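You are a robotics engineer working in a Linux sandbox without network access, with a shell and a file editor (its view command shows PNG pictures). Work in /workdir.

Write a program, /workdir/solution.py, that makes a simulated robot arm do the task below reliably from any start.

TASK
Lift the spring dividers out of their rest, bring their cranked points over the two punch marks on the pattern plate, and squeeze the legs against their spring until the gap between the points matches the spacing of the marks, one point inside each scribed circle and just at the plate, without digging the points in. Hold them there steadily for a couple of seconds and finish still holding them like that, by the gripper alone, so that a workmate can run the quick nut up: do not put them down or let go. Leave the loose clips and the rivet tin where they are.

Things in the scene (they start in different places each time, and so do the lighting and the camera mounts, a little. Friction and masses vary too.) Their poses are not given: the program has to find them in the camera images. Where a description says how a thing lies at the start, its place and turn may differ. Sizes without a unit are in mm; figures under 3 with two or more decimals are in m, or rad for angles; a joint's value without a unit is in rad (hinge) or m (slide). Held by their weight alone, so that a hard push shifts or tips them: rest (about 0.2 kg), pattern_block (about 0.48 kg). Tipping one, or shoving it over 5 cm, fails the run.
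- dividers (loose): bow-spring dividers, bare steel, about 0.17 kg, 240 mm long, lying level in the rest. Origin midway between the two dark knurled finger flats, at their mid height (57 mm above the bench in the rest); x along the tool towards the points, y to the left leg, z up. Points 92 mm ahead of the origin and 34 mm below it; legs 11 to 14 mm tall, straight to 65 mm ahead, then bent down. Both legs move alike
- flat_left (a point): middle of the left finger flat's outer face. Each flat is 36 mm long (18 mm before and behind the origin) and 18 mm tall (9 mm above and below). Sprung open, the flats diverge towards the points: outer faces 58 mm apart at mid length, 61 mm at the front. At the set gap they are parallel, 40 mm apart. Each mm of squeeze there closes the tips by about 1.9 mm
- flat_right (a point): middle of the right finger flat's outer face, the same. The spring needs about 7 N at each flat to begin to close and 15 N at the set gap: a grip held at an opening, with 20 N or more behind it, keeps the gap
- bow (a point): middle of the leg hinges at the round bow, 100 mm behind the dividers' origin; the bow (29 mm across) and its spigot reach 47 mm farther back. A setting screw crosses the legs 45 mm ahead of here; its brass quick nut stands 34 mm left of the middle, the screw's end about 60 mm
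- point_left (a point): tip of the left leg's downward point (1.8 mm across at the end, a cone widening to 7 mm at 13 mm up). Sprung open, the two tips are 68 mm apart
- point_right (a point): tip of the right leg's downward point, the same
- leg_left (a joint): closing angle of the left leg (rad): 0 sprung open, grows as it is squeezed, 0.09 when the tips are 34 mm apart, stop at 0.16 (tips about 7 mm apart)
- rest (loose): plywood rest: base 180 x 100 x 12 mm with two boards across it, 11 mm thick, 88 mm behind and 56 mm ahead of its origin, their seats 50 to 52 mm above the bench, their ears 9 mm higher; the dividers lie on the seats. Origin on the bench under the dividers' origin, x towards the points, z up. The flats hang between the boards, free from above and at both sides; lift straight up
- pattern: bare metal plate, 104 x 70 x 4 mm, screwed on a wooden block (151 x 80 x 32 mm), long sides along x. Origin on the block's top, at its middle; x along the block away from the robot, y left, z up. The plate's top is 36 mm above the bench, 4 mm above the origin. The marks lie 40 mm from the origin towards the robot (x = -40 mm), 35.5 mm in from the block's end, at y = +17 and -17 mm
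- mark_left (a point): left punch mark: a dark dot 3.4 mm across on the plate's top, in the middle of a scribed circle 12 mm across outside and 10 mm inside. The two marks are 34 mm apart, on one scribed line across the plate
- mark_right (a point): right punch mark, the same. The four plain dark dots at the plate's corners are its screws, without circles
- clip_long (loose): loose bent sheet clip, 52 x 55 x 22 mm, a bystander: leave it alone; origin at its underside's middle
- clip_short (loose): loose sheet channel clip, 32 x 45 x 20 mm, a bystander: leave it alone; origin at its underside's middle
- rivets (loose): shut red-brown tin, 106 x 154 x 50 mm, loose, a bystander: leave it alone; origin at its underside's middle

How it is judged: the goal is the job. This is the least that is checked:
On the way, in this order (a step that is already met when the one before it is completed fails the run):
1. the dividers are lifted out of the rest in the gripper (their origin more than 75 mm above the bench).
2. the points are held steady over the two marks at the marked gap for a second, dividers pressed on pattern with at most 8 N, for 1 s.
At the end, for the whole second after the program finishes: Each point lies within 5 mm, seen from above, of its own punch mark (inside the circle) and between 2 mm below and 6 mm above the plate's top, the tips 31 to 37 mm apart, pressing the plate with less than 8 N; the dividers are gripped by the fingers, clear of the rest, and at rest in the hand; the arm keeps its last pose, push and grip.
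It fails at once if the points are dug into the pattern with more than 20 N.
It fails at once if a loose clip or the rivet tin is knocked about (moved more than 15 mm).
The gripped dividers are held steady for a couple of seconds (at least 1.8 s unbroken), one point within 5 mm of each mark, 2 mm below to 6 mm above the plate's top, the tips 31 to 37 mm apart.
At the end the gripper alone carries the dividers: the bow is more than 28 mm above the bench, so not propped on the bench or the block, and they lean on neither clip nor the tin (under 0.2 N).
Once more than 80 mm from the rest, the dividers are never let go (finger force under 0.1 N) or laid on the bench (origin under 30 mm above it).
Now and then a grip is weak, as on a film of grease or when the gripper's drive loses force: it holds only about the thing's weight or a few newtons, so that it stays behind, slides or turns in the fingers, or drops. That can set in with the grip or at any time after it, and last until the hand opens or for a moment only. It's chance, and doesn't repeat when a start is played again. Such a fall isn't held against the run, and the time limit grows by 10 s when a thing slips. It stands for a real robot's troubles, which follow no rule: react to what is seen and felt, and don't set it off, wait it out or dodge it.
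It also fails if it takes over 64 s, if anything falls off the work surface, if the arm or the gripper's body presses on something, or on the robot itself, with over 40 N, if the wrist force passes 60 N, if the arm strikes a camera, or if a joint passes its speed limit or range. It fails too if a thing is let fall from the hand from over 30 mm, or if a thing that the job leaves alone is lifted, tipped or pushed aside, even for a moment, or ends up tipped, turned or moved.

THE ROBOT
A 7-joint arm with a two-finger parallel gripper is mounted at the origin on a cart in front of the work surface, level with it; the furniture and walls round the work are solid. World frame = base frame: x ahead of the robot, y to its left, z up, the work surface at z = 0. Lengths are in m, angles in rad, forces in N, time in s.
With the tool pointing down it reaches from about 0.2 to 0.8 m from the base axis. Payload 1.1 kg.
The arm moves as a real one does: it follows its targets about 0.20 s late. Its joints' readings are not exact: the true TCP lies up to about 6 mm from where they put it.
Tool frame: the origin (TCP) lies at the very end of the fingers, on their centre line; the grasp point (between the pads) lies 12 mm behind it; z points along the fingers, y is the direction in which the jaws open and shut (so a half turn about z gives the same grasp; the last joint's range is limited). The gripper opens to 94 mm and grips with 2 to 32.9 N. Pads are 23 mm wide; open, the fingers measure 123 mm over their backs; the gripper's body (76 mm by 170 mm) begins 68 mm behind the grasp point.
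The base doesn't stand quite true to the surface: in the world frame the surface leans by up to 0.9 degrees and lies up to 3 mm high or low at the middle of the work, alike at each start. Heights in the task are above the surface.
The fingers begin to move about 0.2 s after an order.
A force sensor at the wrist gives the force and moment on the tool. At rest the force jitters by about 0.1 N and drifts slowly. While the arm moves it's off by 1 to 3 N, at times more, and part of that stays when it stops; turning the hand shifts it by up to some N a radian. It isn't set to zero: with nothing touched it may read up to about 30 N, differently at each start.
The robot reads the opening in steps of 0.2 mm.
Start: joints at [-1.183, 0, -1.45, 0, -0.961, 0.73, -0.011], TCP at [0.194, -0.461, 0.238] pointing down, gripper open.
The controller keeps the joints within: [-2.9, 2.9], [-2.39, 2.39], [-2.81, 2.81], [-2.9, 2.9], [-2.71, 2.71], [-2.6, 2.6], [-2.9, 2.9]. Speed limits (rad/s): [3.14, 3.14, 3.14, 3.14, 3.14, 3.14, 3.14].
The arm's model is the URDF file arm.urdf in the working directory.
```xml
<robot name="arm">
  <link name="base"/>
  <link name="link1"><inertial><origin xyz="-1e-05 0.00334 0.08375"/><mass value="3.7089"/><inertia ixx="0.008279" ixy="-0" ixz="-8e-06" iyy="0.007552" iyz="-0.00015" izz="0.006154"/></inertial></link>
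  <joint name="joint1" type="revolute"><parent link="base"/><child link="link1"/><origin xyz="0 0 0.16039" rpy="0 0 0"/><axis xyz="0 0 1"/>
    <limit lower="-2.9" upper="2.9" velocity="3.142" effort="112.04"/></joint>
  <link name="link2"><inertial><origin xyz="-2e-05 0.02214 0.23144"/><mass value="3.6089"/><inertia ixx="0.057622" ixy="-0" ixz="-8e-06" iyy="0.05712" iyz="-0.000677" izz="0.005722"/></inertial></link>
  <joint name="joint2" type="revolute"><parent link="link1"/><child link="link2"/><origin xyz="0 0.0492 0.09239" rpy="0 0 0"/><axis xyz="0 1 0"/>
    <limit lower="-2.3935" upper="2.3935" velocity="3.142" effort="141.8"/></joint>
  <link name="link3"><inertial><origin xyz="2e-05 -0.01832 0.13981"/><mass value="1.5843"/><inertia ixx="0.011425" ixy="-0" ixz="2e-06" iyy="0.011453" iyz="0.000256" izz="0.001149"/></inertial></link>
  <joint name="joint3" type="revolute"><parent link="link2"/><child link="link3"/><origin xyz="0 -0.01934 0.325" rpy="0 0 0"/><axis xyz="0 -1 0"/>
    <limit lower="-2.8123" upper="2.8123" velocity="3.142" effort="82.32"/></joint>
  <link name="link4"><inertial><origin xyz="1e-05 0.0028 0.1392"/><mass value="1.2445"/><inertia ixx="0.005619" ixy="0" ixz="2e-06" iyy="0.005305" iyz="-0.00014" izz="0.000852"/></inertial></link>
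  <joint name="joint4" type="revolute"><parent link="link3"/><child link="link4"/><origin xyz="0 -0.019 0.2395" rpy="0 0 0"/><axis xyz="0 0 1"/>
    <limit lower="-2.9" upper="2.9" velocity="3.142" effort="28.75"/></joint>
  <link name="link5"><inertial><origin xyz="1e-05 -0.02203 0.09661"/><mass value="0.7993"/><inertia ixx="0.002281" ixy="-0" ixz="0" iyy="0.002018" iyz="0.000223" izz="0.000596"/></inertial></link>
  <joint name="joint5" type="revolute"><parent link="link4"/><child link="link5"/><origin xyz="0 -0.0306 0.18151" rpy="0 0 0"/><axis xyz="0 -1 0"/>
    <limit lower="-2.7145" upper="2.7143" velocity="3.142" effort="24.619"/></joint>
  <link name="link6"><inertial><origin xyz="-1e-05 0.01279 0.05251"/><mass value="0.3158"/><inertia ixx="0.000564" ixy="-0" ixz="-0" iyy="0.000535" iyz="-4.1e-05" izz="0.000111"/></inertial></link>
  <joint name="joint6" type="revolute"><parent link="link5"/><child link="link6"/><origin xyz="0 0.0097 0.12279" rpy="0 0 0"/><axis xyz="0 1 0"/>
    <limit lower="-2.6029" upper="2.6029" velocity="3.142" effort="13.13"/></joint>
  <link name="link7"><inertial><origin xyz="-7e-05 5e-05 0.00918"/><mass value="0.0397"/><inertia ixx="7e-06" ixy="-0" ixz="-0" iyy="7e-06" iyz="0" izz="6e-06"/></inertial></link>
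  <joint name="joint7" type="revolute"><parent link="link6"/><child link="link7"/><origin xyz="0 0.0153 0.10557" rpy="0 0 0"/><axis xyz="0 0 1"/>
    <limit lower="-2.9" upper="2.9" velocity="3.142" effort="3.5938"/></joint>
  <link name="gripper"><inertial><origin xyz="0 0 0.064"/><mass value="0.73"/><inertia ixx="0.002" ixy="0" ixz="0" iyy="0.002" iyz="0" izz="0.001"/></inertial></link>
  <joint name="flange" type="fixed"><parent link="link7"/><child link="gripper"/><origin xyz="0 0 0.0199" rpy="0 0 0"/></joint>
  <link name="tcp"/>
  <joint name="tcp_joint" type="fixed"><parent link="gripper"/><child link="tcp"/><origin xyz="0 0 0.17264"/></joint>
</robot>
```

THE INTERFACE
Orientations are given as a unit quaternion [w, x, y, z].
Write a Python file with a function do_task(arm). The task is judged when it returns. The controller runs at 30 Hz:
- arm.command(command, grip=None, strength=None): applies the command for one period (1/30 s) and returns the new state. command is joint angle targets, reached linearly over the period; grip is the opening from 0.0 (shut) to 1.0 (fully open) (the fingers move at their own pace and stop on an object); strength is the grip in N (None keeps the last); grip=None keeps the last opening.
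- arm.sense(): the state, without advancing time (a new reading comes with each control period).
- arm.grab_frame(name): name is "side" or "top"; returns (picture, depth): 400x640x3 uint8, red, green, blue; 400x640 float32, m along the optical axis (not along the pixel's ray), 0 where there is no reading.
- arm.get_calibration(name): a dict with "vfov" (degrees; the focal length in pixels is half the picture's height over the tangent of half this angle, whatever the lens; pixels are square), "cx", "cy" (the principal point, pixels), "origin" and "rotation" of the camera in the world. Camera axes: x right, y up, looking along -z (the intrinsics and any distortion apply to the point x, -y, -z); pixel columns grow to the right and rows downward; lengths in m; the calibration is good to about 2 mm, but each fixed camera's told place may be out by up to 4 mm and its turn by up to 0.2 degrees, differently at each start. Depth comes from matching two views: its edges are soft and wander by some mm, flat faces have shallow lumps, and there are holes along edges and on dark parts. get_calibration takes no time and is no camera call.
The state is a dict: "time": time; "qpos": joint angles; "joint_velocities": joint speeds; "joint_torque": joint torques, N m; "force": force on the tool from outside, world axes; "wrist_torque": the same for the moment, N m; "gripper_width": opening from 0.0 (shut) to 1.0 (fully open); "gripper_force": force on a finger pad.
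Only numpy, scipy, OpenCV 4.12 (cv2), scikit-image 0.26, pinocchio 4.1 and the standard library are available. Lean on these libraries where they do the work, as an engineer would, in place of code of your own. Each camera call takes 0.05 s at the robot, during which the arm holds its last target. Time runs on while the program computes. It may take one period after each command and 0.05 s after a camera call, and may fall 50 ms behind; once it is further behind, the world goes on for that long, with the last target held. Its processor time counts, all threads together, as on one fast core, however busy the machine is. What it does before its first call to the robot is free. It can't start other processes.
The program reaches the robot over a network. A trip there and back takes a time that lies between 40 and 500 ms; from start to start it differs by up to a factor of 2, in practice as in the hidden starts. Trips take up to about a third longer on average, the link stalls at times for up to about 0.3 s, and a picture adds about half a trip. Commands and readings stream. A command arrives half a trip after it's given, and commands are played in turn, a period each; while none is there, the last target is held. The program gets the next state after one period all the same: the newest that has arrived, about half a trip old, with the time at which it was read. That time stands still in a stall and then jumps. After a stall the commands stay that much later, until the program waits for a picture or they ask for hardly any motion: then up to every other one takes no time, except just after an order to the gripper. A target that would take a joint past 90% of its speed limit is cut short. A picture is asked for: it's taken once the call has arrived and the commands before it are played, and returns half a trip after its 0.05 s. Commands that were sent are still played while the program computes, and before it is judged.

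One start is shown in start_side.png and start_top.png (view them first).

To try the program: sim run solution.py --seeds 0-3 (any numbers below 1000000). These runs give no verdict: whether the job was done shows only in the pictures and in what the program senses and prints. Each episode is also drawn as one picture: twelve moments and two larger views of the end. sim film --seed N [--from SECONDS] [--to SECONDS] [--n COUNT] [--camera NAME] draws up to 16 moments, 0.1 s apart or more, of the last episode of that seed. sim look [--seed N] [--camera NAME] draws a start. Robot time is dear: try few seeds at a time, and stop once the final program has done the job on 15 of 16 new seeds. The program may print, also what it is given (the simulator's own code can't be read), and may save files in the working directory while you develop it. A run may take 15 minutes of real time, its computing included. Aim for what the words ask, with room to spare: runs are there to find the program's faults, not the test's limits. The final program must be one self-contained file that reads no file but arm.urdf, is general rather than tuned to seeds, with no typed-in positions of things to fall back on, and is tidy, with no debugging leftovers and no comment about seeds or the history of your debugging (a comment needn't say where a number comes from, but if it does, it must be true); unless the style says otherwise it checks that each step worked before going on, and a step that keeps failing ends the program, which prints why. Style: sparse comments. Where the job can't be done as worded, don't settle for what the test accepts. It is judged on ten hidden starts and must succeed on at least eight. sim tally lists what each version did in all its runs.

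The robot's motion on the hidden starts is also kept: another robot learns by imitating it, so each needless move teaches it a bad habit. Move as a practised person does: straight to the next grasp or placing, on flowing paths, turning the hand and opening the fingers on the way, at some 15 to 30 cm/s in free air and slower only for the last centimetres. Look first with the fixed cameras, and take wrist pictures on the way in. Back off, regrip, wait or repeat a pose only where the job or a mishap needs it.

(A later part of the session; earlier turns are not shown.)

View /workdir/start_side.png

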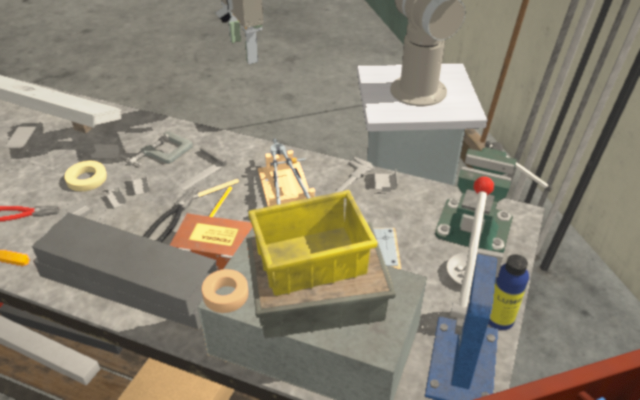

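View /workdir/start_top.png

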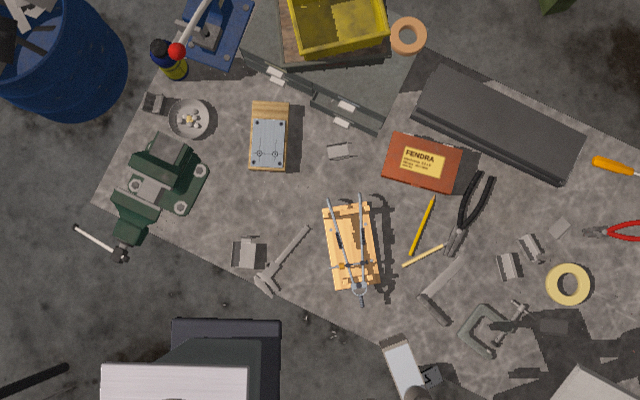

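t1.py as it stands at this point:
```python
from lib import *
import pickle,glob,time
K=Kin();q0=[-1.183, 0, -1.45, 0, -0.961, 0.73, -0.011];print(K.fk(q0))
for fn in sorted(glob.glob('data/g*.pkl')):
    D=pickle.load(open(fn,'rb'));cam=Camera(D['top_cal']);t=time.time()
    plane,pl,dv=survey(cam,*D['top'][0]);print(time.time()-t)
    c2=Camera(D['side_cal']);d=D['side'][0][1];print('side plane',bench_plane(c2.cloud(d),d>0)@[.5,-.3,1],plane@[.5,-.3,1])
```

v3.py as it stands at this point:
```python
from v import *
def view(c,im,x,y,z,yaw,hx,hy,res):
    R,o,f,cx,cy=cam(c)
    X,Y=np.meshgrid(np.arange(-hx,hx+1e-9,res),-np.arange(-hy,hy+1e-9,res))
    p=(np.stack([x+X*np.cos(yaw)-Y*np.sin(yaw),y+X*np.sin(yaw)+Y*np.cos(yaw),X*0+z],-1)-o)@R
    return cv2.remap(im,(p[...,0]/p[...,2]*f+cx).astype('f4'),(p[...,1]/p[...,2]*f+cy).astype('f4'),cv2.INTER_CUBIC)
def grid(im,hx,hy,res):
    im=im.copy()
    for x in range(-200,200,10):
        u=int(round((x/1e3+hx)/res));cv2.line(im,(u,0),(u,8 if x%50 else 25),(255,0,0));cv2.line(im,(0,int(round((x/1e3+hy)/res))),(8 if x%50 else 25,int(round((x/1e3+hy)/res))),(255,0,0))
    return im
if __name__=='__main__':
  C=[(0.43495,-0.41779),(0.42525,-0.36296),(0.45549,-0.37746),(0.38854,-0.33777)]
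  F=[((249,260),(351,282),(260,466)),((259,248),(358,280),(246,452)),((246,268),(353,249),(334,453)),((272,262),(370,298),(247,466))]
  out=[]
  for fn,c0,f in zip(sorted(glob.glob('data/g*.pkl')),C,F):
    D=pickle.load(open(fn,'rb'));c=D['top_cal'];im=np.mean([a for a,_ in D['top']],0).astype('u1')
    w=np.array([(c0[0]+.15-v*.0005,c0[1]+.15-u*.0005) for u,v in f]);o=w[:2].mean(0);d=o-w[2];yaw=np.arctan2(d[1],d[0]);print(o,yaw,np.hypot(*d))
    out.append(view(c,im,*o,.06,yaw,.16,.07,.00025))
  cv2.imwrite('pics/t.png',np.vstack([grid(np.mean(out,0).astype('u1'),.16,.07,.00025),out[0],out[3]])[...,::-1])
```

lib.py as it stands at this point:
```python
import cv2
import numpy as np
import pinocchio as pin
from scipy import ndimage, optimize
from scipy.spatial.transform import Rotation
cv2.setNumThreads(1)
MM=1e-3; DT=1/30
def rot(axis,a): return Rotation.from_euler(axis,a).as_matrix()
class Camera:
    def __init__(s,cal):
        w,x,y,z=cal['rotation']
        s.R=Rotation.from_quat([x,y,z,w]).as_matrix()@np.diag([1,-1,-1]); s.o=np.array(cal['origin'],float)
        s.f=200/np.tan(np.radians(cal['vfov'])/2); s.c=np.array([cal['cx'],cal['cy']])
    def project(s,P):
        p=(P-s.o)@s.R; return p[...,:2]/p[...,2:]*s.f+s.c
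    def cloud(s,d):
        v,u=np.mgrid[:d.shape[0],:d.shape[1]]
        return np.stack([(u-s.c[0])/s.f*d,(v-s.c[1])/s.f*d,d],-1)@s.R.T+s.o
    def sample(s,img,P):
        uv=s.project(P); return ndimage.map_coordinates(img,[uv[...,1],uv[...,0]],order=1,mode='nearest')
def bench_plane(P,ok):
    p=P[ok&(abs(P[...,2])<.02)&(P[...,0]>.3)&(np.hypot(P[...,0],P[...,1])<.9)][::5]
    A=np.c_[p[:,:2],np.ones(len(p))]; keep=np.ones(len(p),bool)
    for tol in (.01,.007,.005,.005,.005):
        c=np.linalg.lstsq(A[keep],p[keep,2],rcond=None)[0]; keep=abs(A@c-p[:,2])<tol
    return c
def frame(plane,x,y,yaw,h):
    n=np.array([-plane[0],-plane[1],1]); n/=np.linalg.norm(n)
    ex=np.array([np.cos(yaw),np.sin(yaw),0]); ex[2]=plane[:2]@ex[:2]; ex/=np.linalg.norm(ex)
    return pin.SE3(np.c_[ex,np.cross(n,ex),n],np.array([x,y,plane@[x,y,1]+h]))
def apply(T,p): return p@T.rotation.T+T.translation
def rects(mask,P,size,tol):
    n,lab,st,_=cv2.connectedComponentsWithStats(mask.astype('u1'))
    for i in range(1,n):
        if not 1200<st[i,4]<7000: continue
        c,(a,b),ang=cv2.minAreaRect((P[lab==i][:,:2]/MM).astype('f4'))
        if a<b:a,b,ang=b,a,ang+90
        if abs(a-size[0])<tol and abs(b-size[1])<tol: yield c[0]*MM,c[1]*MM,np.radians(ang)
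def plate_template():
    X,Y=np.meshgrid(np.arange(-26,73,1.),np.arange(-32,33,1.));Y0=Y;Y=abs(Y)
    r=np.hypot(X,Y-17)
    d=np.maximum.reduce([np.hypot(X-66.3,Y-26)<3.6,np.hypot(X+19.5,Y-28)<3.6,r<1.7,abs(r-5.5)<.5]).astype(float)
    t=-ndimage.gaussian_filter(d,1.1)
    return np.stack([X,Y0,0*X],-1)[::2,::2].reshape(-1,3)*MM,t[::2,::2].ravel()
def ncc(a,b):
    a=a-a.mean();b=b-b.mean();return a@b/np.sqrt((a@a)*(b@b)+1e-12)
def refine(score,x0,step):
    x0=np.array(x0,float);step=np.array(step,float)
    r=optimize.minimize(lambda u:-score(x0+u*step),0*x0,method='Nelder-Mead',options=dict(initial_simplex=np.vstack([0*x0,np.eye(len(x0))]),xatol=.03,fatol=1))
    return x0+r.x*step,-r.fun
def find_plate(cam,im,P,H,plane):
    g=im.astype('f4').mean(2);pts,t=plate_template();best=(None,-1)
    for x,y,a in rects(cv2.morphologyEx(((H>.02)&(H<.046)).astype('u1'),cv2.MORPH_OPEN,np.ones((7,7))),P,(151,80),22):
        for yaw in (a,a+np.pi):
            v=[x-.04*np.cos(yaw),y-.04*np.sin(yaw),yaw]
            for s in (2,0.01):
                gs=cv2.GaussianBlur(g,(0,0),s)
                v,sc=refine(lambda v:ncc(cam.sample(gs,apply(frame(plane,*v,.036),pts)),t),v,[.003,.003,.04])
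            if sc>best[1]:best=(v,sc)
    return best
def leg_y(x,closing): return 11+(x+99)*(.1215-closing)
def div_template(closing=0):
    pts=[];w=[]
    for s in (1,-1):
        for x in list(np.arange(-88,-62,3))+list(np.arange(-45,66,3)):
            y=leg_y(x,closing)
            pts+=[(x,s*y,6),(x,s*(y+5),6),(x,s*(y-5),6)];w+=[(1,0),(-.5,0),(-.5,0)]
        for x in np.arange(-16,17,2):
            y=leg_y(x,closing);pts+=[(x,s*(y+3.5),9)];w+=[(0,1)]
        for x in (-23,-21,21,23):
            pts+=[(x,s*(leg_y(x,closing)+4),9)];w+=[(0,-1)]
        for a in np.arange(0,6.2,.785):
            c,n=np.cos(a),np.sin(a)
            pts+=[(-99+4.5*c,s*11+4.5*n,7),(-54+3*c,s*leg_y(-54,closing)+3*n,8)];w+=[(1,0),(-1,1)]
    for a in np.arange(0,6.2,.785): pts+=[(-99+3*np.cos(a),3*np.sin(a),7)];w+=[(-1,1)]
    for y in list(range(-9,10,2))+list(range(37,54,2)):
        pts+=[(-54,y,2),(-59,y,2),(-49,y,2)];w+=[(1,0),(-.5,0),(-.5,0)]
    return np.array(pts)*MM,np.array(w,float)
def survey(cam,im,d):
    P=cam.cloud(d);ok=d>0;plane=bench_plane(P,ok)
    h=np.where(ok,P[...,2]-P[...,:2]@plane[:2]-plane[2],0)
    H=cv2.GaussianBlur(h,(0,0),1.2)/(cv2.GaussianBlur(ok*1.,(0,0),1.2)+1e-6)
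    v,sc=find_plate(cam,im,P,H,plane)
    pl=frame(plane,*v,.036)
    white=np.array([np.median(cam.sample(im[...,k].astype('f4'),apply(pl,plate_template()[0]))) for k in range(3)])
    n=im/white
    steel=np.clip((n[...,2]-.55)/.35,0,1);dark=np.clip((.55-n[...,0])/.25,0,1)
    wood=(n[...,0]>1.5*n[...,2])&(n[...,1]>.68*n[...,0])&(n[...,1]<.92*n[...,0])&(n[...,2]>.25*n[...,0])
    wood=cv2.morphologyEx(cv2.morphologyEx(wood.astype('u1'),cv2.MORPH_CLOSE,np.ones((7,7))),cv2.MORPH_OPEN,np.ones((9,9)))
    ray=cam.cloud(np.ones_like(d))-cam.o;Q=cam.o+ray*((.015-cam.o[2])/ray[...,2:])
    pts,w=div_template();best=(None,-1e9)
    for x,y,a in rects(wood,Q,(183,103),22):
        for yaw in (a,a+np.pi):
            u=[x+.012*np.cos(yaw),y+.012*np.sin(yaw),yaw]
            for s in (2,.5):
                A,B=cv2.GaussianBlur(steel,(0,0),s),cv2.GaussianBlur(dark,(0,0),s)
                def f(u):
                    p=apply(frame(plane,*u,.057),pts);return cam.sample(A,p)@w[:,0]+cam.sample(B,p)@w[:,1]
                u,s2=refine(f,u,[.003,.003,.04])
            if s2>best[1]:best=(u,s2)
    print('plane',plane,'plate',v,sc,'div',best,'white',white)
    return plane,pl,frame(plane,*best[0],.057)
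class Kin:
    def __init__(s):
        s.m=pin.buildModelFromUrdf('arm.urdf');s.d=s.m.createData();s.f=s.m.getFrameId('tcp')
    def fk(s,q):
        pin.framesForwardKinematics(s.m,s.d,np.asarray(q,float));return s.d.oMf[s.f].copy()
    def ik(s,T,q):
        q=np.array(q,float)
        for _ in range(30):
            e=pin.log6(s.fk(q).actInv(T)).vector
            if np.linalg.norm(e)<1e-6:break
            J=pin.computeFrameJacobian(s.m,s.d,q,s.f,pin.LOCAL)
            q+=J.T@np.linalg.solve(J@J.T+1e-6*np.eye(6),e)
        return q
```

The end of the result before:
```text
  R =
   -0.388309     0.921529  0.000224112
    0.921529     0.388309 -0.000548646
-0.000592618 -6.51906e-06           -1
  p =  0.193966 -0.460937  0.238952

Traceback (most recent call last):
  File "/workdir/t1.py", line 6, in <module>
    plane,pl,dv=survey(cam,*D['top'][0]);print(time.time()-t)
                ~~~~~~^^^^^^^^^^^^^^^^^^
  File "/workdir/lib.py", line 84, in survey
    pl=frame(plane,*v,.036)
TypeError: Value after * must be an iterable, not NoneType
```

```bash
cd /workdir; sed -i 's/        if a<b:a,b,ang=b,a,ang+90/&\n        print("  rect",np.round([*c,a,b]))/' lib.py; python3 t1.py
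```

```text
  R =
   -0.388309     0.921529  0.000224112
    0.921529     0.388309 -0.000548646
-0.000592618 -6.51906e-06           -1
  p =  0.193966 -0.460937  0.238952

  rect [ 526. -227.  190.  150.]
Traceback (most recent call last):
  File "/workdir/t1.py", line 6, in <module>
    plane,pl,dv=survey(cam,*D['top'][0]);print(time.time()-t)
                ~~~~~~^^^^^^^^^^^^^^^^^^
  File "/workdir/lib.py", line 85, in survey
    pl=frame(plane,*v,.036)
TypeError: Value after * must be an iterable, not NoneType
```

```bash
cd /workdir; python3 - <<'E'
s=open('lib.py').read()
s=s.replace("    v,sc=find_plate(cam,im,P,H,plane)","    ray=cam.cloud(np.ones_like(d))-cam.o\n    v,sc=find_plate(cam,im,cam.o+ray*((.036-cam.o[2])/ray[...,2:]),H,plane)")
open('lib.py','w').write(s)
E
python3 t1.py
```

```text
  R =
   -0.388309     0.921529  0.000224112
    0.921529     0.388309 -0.000548646
-0.000592618 -6.51906e-06           -1
  p =  0.193966 -0.460937  0.238952

  rect [ 534. -180.  145.   81.]
  rect [ 886. -369.  326.  132.]
  rect [ 435. -414.  180.  102.]
plane [-0.00604953 -0.00208169  0.00656847] plate [ 0.49567927 -0.18268389  6.27696665] 0.9166025339335933 div (array([ 0.45025701, -0.41739983,  6.07566345]), np.float64(126.37508334904807)) white [217.77771 202.87695 212.74432]
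0.6359255313873291
side plane 0.001066743892547419 0.004168214490556248
  rect [ 615. -155.  142.   81.]
  rect [ 892. -367.  325.  133.]
  rect [ 845. -970.  141.   75.]
  rect [ 429. -362.  180.  102.]
plane [-0.00369641  0.00084168  0.00951091] plate [ 0.57563712 -0.14533437  6.0290474 ] 0.9221361447923093 div (array([ 0.44383059, -0.36565367,  5.97812012]), np.float64(107.88086639296199)) white [194.88577 186.09386 183.88852]
0.39020776748657227
side plane -0.004459918750885444 0.007410204368775335
  rect [ 580. -181.  142.   84.]
  rect [ 898. -371.  324.  145.]
  rect [ 462. -380.  181.  104.]
plane [-0.00834344  0.00147519  0.00679227] plate [ 0.54366741 -0.16591416  5.98630355] 0.9382982575262699 div (array([ 0.47678547, -0.37623913,  0.18181432]), np.float64(133.3588741732806)) white [207.21222 201.96495 203.93486]
0.43269848823547363
side plane 0.0016689846445035947 0.002177997227139318
  rect [ 601. -243.  154.   81.]
  rect [ 871. -365.  321.  120.]
  rect [ 841. -957.  140.   81.]
  rect [ 384. -343.  180.  104.]
plane [-0.00823349  0.00306989  0.00781086] plate [ 0.5609393  -0.25017889  0.17658111] 0.9276745939345815 div (array([ 0.39980322, -0.34737365,  5.92108718]), np.float64(116.48003862138182)) white [180.98407 175.91185 169.28995]
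0.6701316833496094
side plane -0.0011859992945116992 0.0027731462115930475
```

```bash
cd /workdir; sed -i '/print("  rect"/d' lib.py; cat lib.py > e1.py; cat >> e1.py <<'E'
import pickle,os
TILT=np.radians(20)
def do_task(arm):
    K=Kin();log=[];pics=[]
    cam=Camera(arm.get_calibration('top'));im,d=arm.grab_frame('top');pics.append(('start',0,(im,d),arm.grab_frame('side'),arm.sense()))
    plane,pl,dv=survey(cam,im,d)
    q=[np.array(arm.sense()['qpos'])];cur=[K.fk(q[0])]
    def step(T,**k):
        q[0]=K.ik(T,q[0]);cur[0]=T;s=arm.command(q[0],**k);log.append(dict(s,cmd=q[0].copy(),tag=tag[0]));return s
    def move(T,t,**k):
        A=cur[0];n=int(t*30);w=pin.log3(A.rotation.T@T.rotation)
        for i in range(1,n+1):
            u=i/n;u=u**3*(10-15*u+6*u*u);step(pin.SE3(A.rotation@pin.exp3(w*u),A.translation+u*(T.translation-A.translation)),**k)
    def up(T,h):return pin.SE3(T.rotation,T.translation+[0,0,h])
    def snap(n):
        move(cur[0],.5);pics.append((n,cur[0].homogeneous,arm.grab_frame('top'),arm.grab_frame('side'),arm.sense()))
    c,s=np.cos(TILT),np.sin(TILT);R=np.array([[-c,0,s],[0,1,0],[-s,0,-c]])
    G=pin.SE3(R,R[:,2]*.012)
    tag=['go'];g=dv*G
    move(up(g,.06),2.2,grip=.9);tag[0]='down';move(g,1.);snap('pre')
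    tag[0]='close';move(g,1.5,grip=40/94,strength=32);snap('closed')
    tag[0]='lift';move(up(g,.06),1);snap('lifted')
    e=pl*pin.SE3(np.eye(3),np.array([-.092,0,.034]))*G
    tag[0]='carry';move(up(e,.04),2);move(up(e,.012),.8);snap('hover')
    tag[0]='touch';move(cur[0],.5);f0=log[-1]['force'][2]
    for i in range(110):
        st=step(up(cur[0],-.005/30))
        if st['force'][2]-f0>4:break
    tag[0]='hold';snap('touch');move(up(cur[0],.015),1);snap('after')
    pickle.dump(dict(log=log,pics=pics,cal=[arm.get_calibration(n) for n in('top','side')],pl=pl.homogeneous,dv=dv.homogeneous,plane=plane),open('data/e%d.pkl'%int(pl.translation[0]*1e4),'wb'))
E
sim run e1.py --seeds 0-2; ls data pics
```

```text
seed 0: ran (21.17 s, 0.21 s of it while the program computed)
  peaks (forces smoothed over 0.04 s; joint_speed as a share of its limit): {'wrist_N': 2.47, 'joint_speed': 0.34}
  printed:
    plane [-0.00834344  0.00147519  0.00679227] plate [ 0.54366741 -0.16591416  5.98630355] 0.9382982575262699 div (array([ 0.47678547, -0.37623913,  0.18181432]), np.float64(133.3588741732806)) white [207.21222 201.96495 203.93486]
seed 1: ran (21.46 s, 0.33 s of it while the program computed)
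  peaks (forces smoothed over 0.04 s; joint_speed as a share of its limit): {'wrist_N': 7.38, 'joint_speed': 0.14}
  printed:
    plane [-0.00823349  0.00306989  0.00781086] plate [ 0.5609393  -0.25017889  0.17658111] 0.9276745939345815 div (array([ 0.39980322, -0.34737365,  5.92108718]), np.float64(116.48003862138182)) white [180.98407 175.91185 169.28995]
seed 2: ran (21.62 s, 0.24 s of it while the program computed)
  peaks (forces smoothed over 0.04 s; joint_speed as a share of its limit): {'wrist_N': 2.41, 'joint_speed': 0.17}
  printed:
    plane [-0.00369641  0.00084168  0.00951091] plate [ 0.57563712 -0.14533437  6.0290474 ] 0.9221361447923093 div (array([ 0.44383059, -0.36565367,  5.97812012]), np.float64(107.88086639296199)) white [194.88577 186.09386 183.88852]
seed 0 drawn, picture: /workdir/pics/film_7_0.png
seed 1 drawn, picture: /workdir/pics/film_7_1.png
seed 2 drawn, picture: /workdir/pics/film_7_2.png
3 run
data:
e5436.pkl
e5609.pkl
e5756.pkl
g0_3518.pkl
g1_287.pkl
g2_3853.pkl
g3_1140.pkl

pics:
film_7_0.png
film_7_1.png
film_7_2.png
s.png
t.png
```

View /workdir/pics/film_7_0.png

```bash
cd /workdir; python3 -c "import matplotlib; print(matplotlib.__version__)"; cat > v4.py <<'E'
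from v3 import *
import sys
rows=[];rs=[]
for fn in sorted(glob.glob('data/e*.pkl')):
    D=pickle.load(open(fn,'rb'));r=[];r2=[]
    for n,T,top,side,s in D['pics'][1:]:
        if n in('after',):continue
        yaw=np.arctan2(T[1,2],T[0,2]);o=T[:3,3]-.012*T[:3,2]
        if n!='lifted':r.append(np.rot90(view(D['cal'][0],top[0],*o,yaw,.16,.09,.0004)))
        R,c,f,cx,cy=cam(D['cal'][1]);p=(o-c)@R;u,v=int(p[0]/p[2]*f+cx),int(p[1]/p[2]*f+cy)
        if n!='closed':r2.append(cv2.resize(side[0][v-60:v+60,u-55:u+55],None,fx=4,fy=4,interpolation=cv2.INTER_CUBIC))
    rows.append(np.hstack(r));rs.append(np.hstack(r2))
cv2.imwrite('pics/t.png',np.vstack(rows)[...,::-1]);cv2.imwrite('pics/s.png',np.vstack(rs)[...,::-1])
E
python3 v4.py
```

View /workdir/pics/t.png

View /workdir/pics/s.png

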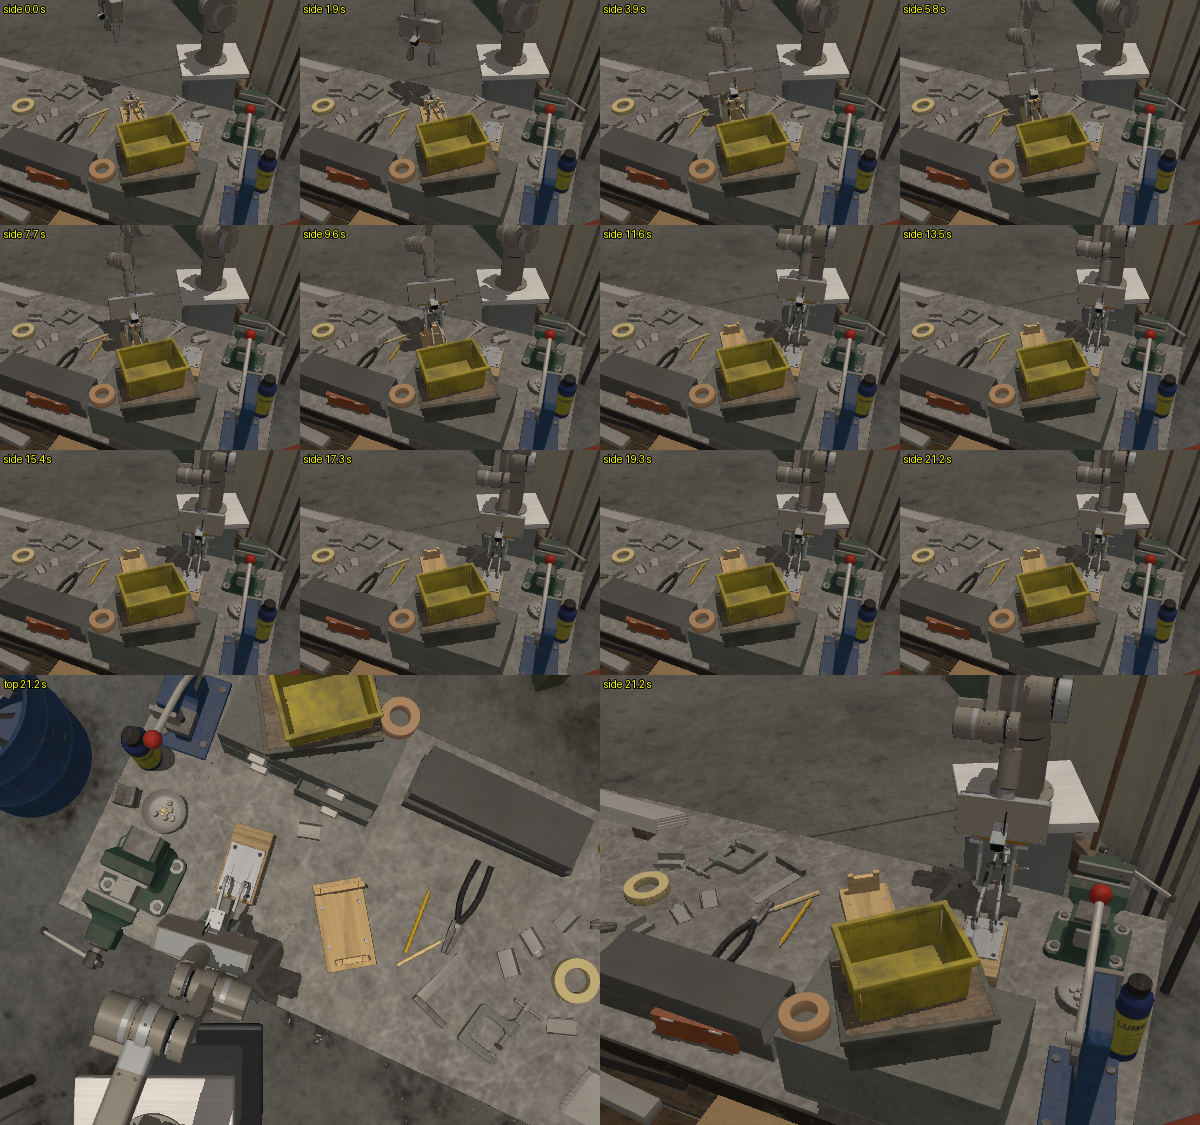

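```text
Traceback (most recent call last):
  File "<string>", line 1, in <module>
    import matplotlib; print(matplotlib.__version__)
    ^^^^^^^^^^^^^^^^^
ModuleNotFoundError: No module named 'matplotlib'
```

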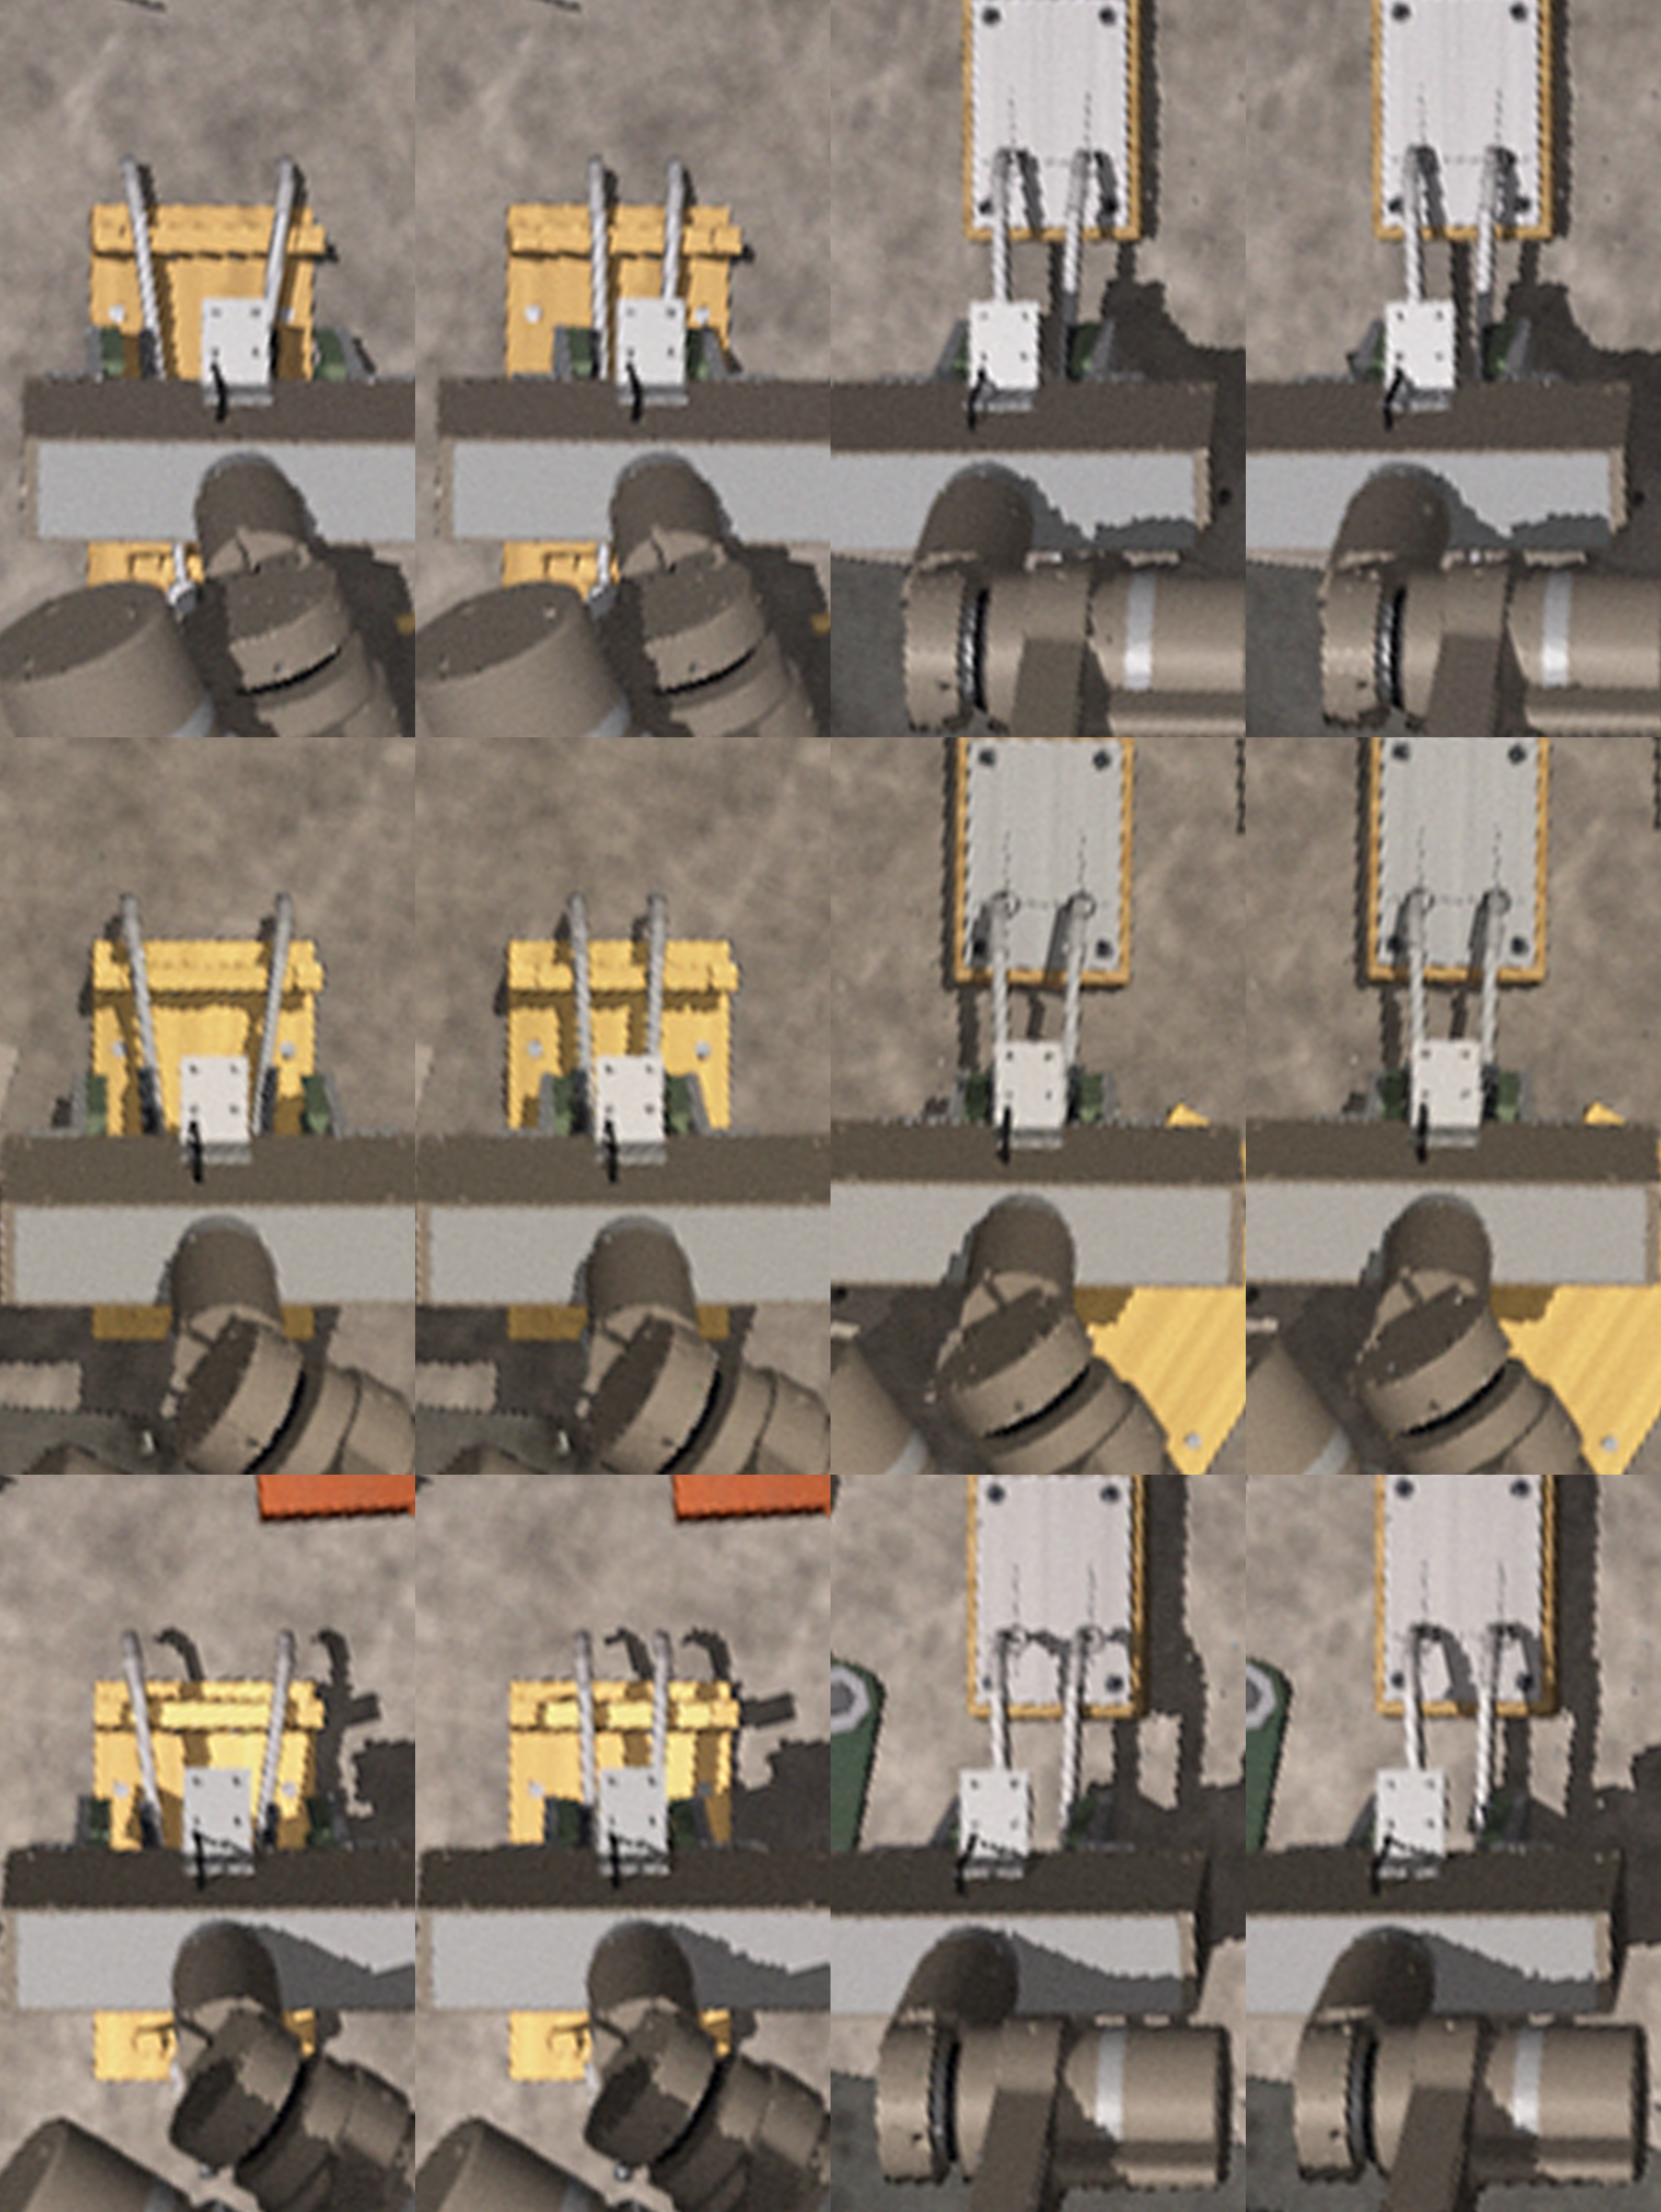

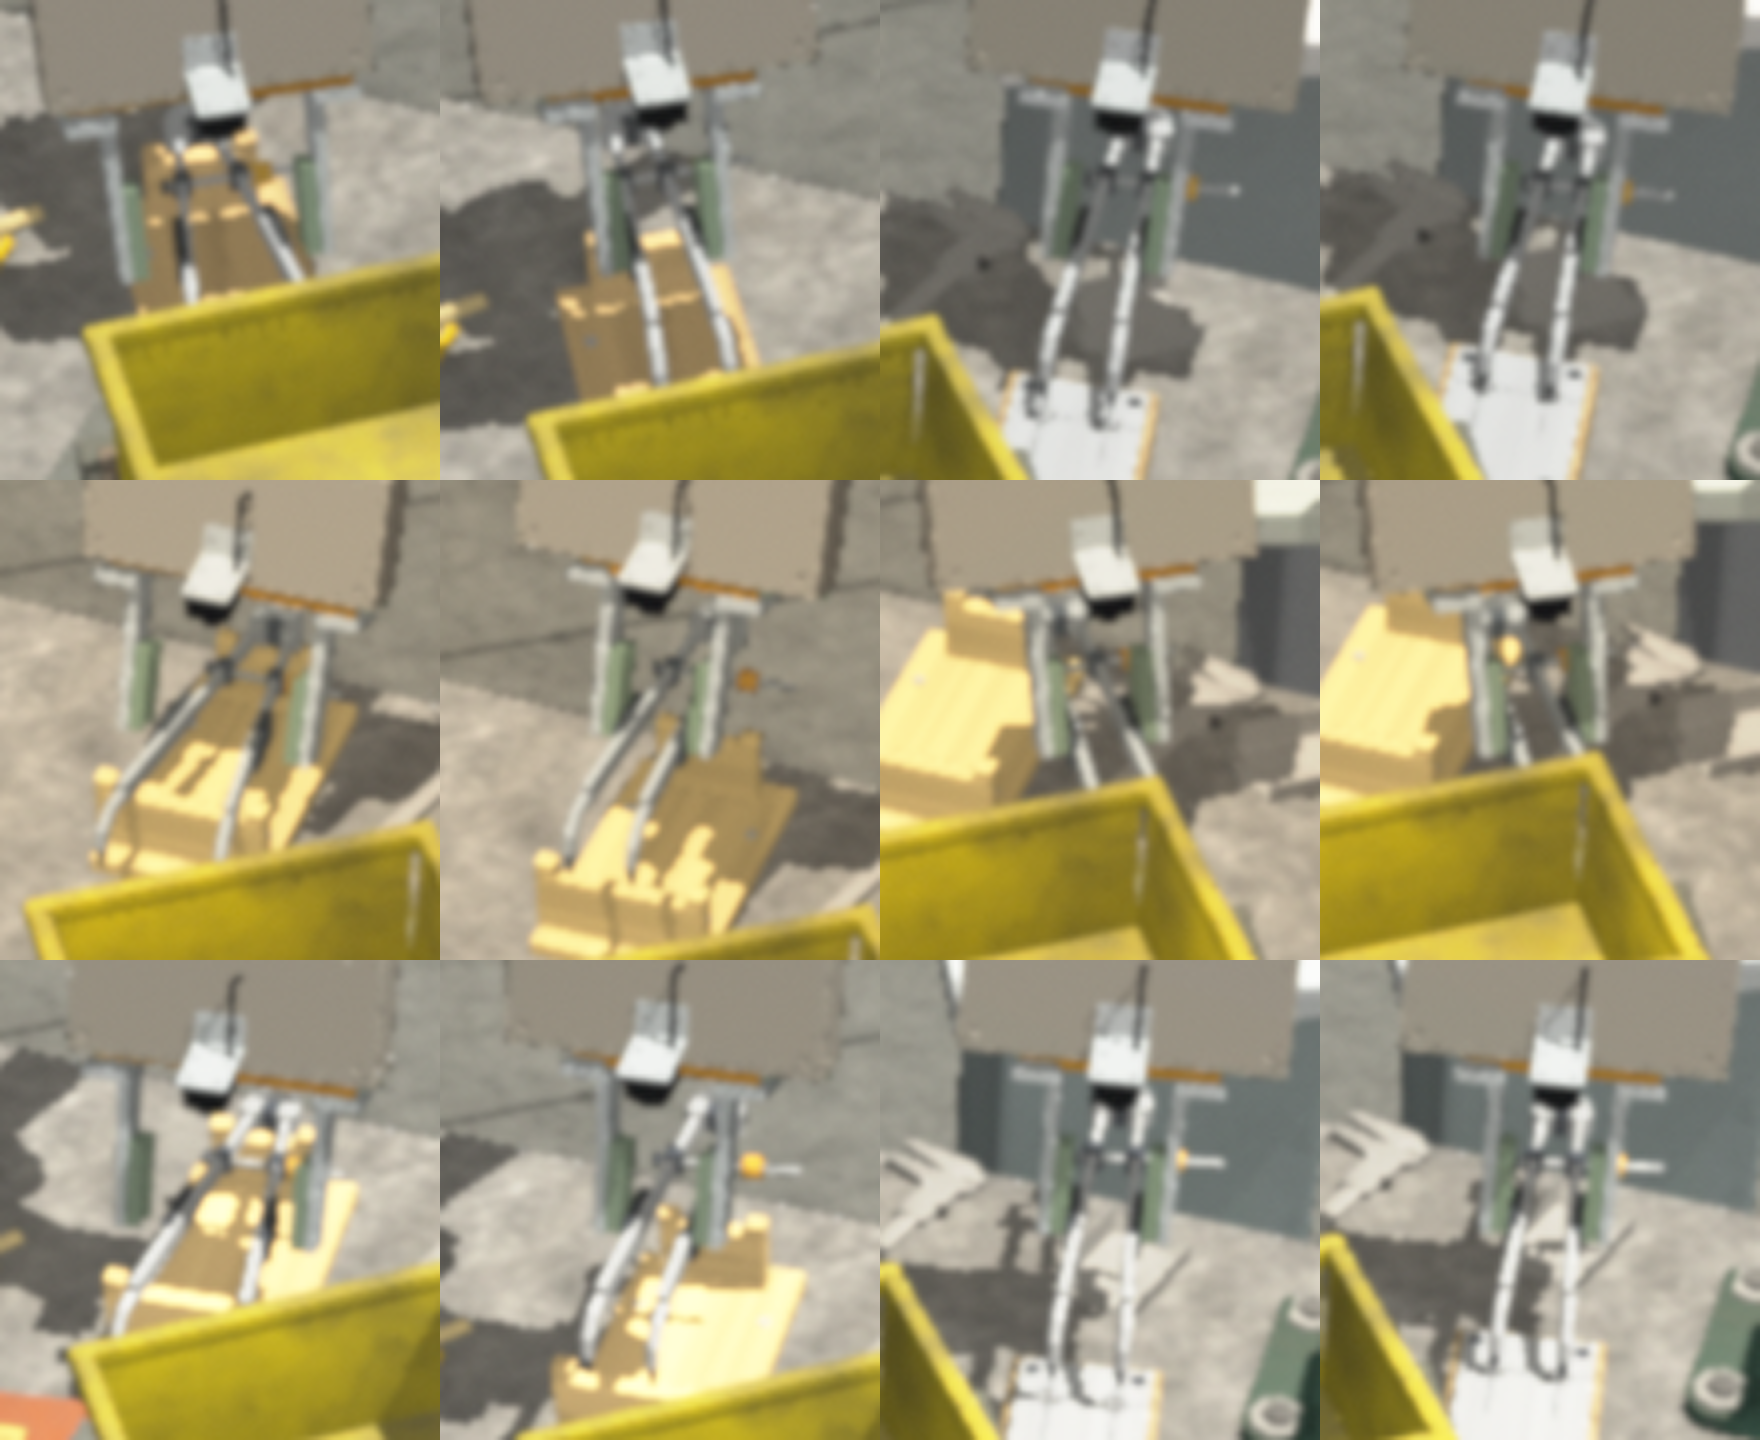

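```bash
cd /workdir; cat > pl.py <<'E'
import pickle,glob,sys
from lib import *
def plot(series,t,tags,W=1700,H=150):
    out=[]
    for name,Y in series:
        Y=np.array(Y,float).reshape(len(t),-1);im=np.full((H,W,3),255,'u1');lo,hi=Y.min(),Y.max()+1e-9
        X=((t-t[0])/(t[-1]-t[0])*(W-1)).astype(int)
        for i in range(1,len(t)):
            if tags[i]!=tags[i-1]:cv2.line(im,(X[i],0),(X[i],H),(200,200,200));cv2.putText(im,f'{tags[i]} {t[i]:.1f}',(X[i],H-3),0,.4,(90,90,90))
        for k in range(Y.shape[1]):
            cv2.polylines(im,[np.c_[X,(H-5-(Y[:,k]-lo)/(hi-lo)*(H-10))].astype('i4')],False,[(0,0,255),(0,150,0),(255,0,0)][k%3])
        cv2.putText(im,f'{name} {lo:.3f}..{hi:.3f}',(0,12),0,.5,(0,0,0));im[-1]=0;out.append(im)
    return np.vstack(out)
if __name__=='__main__':
  K=Kin();o=[]
  for fn in sorted(glob.glob('data/e*.pkl')):
    L=pickle.load(open(fn,'rb'))['log'];g=lambda k:np.array([s[k] for s in L]);t=g('time')
    p=np.array([K.fk(q).translation for q in g('qpos')]);c=np.array([K.fk(q).translation for q in g('cmd')])
    o.append(plot([('F',g('force')-g('force')[0]),('M',g('wrist_torque')-g('wrist_torque')[0]),('w,f',np.c_[g('gripper_width')*94,g('gripper_force')]),('err',np.clip(p-c,-.004,.004))],t,g('tag')))
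    print(g('gripper_width')[-1]*94,g('gripper_force')[-1],(p-c)[-1])
  cv2.imwrite('pics/t.png',np.vstack(o))
E
python3 pl.py
```

View /workdir/pics/t.png

```text
40.26956799319004 13.879905045032501 [-1.19707300e-04  8.97484232e-06 -1.95308440e-04]
40.26956799319004 14.442992806434631 [-8.79586644e-05  3.36173381e-04 -4.79962977e-04]
40.26956799319004 13.885201066732407 [-7.63830435e-05  3.49390855e-06 -2.08648886e-04]
```

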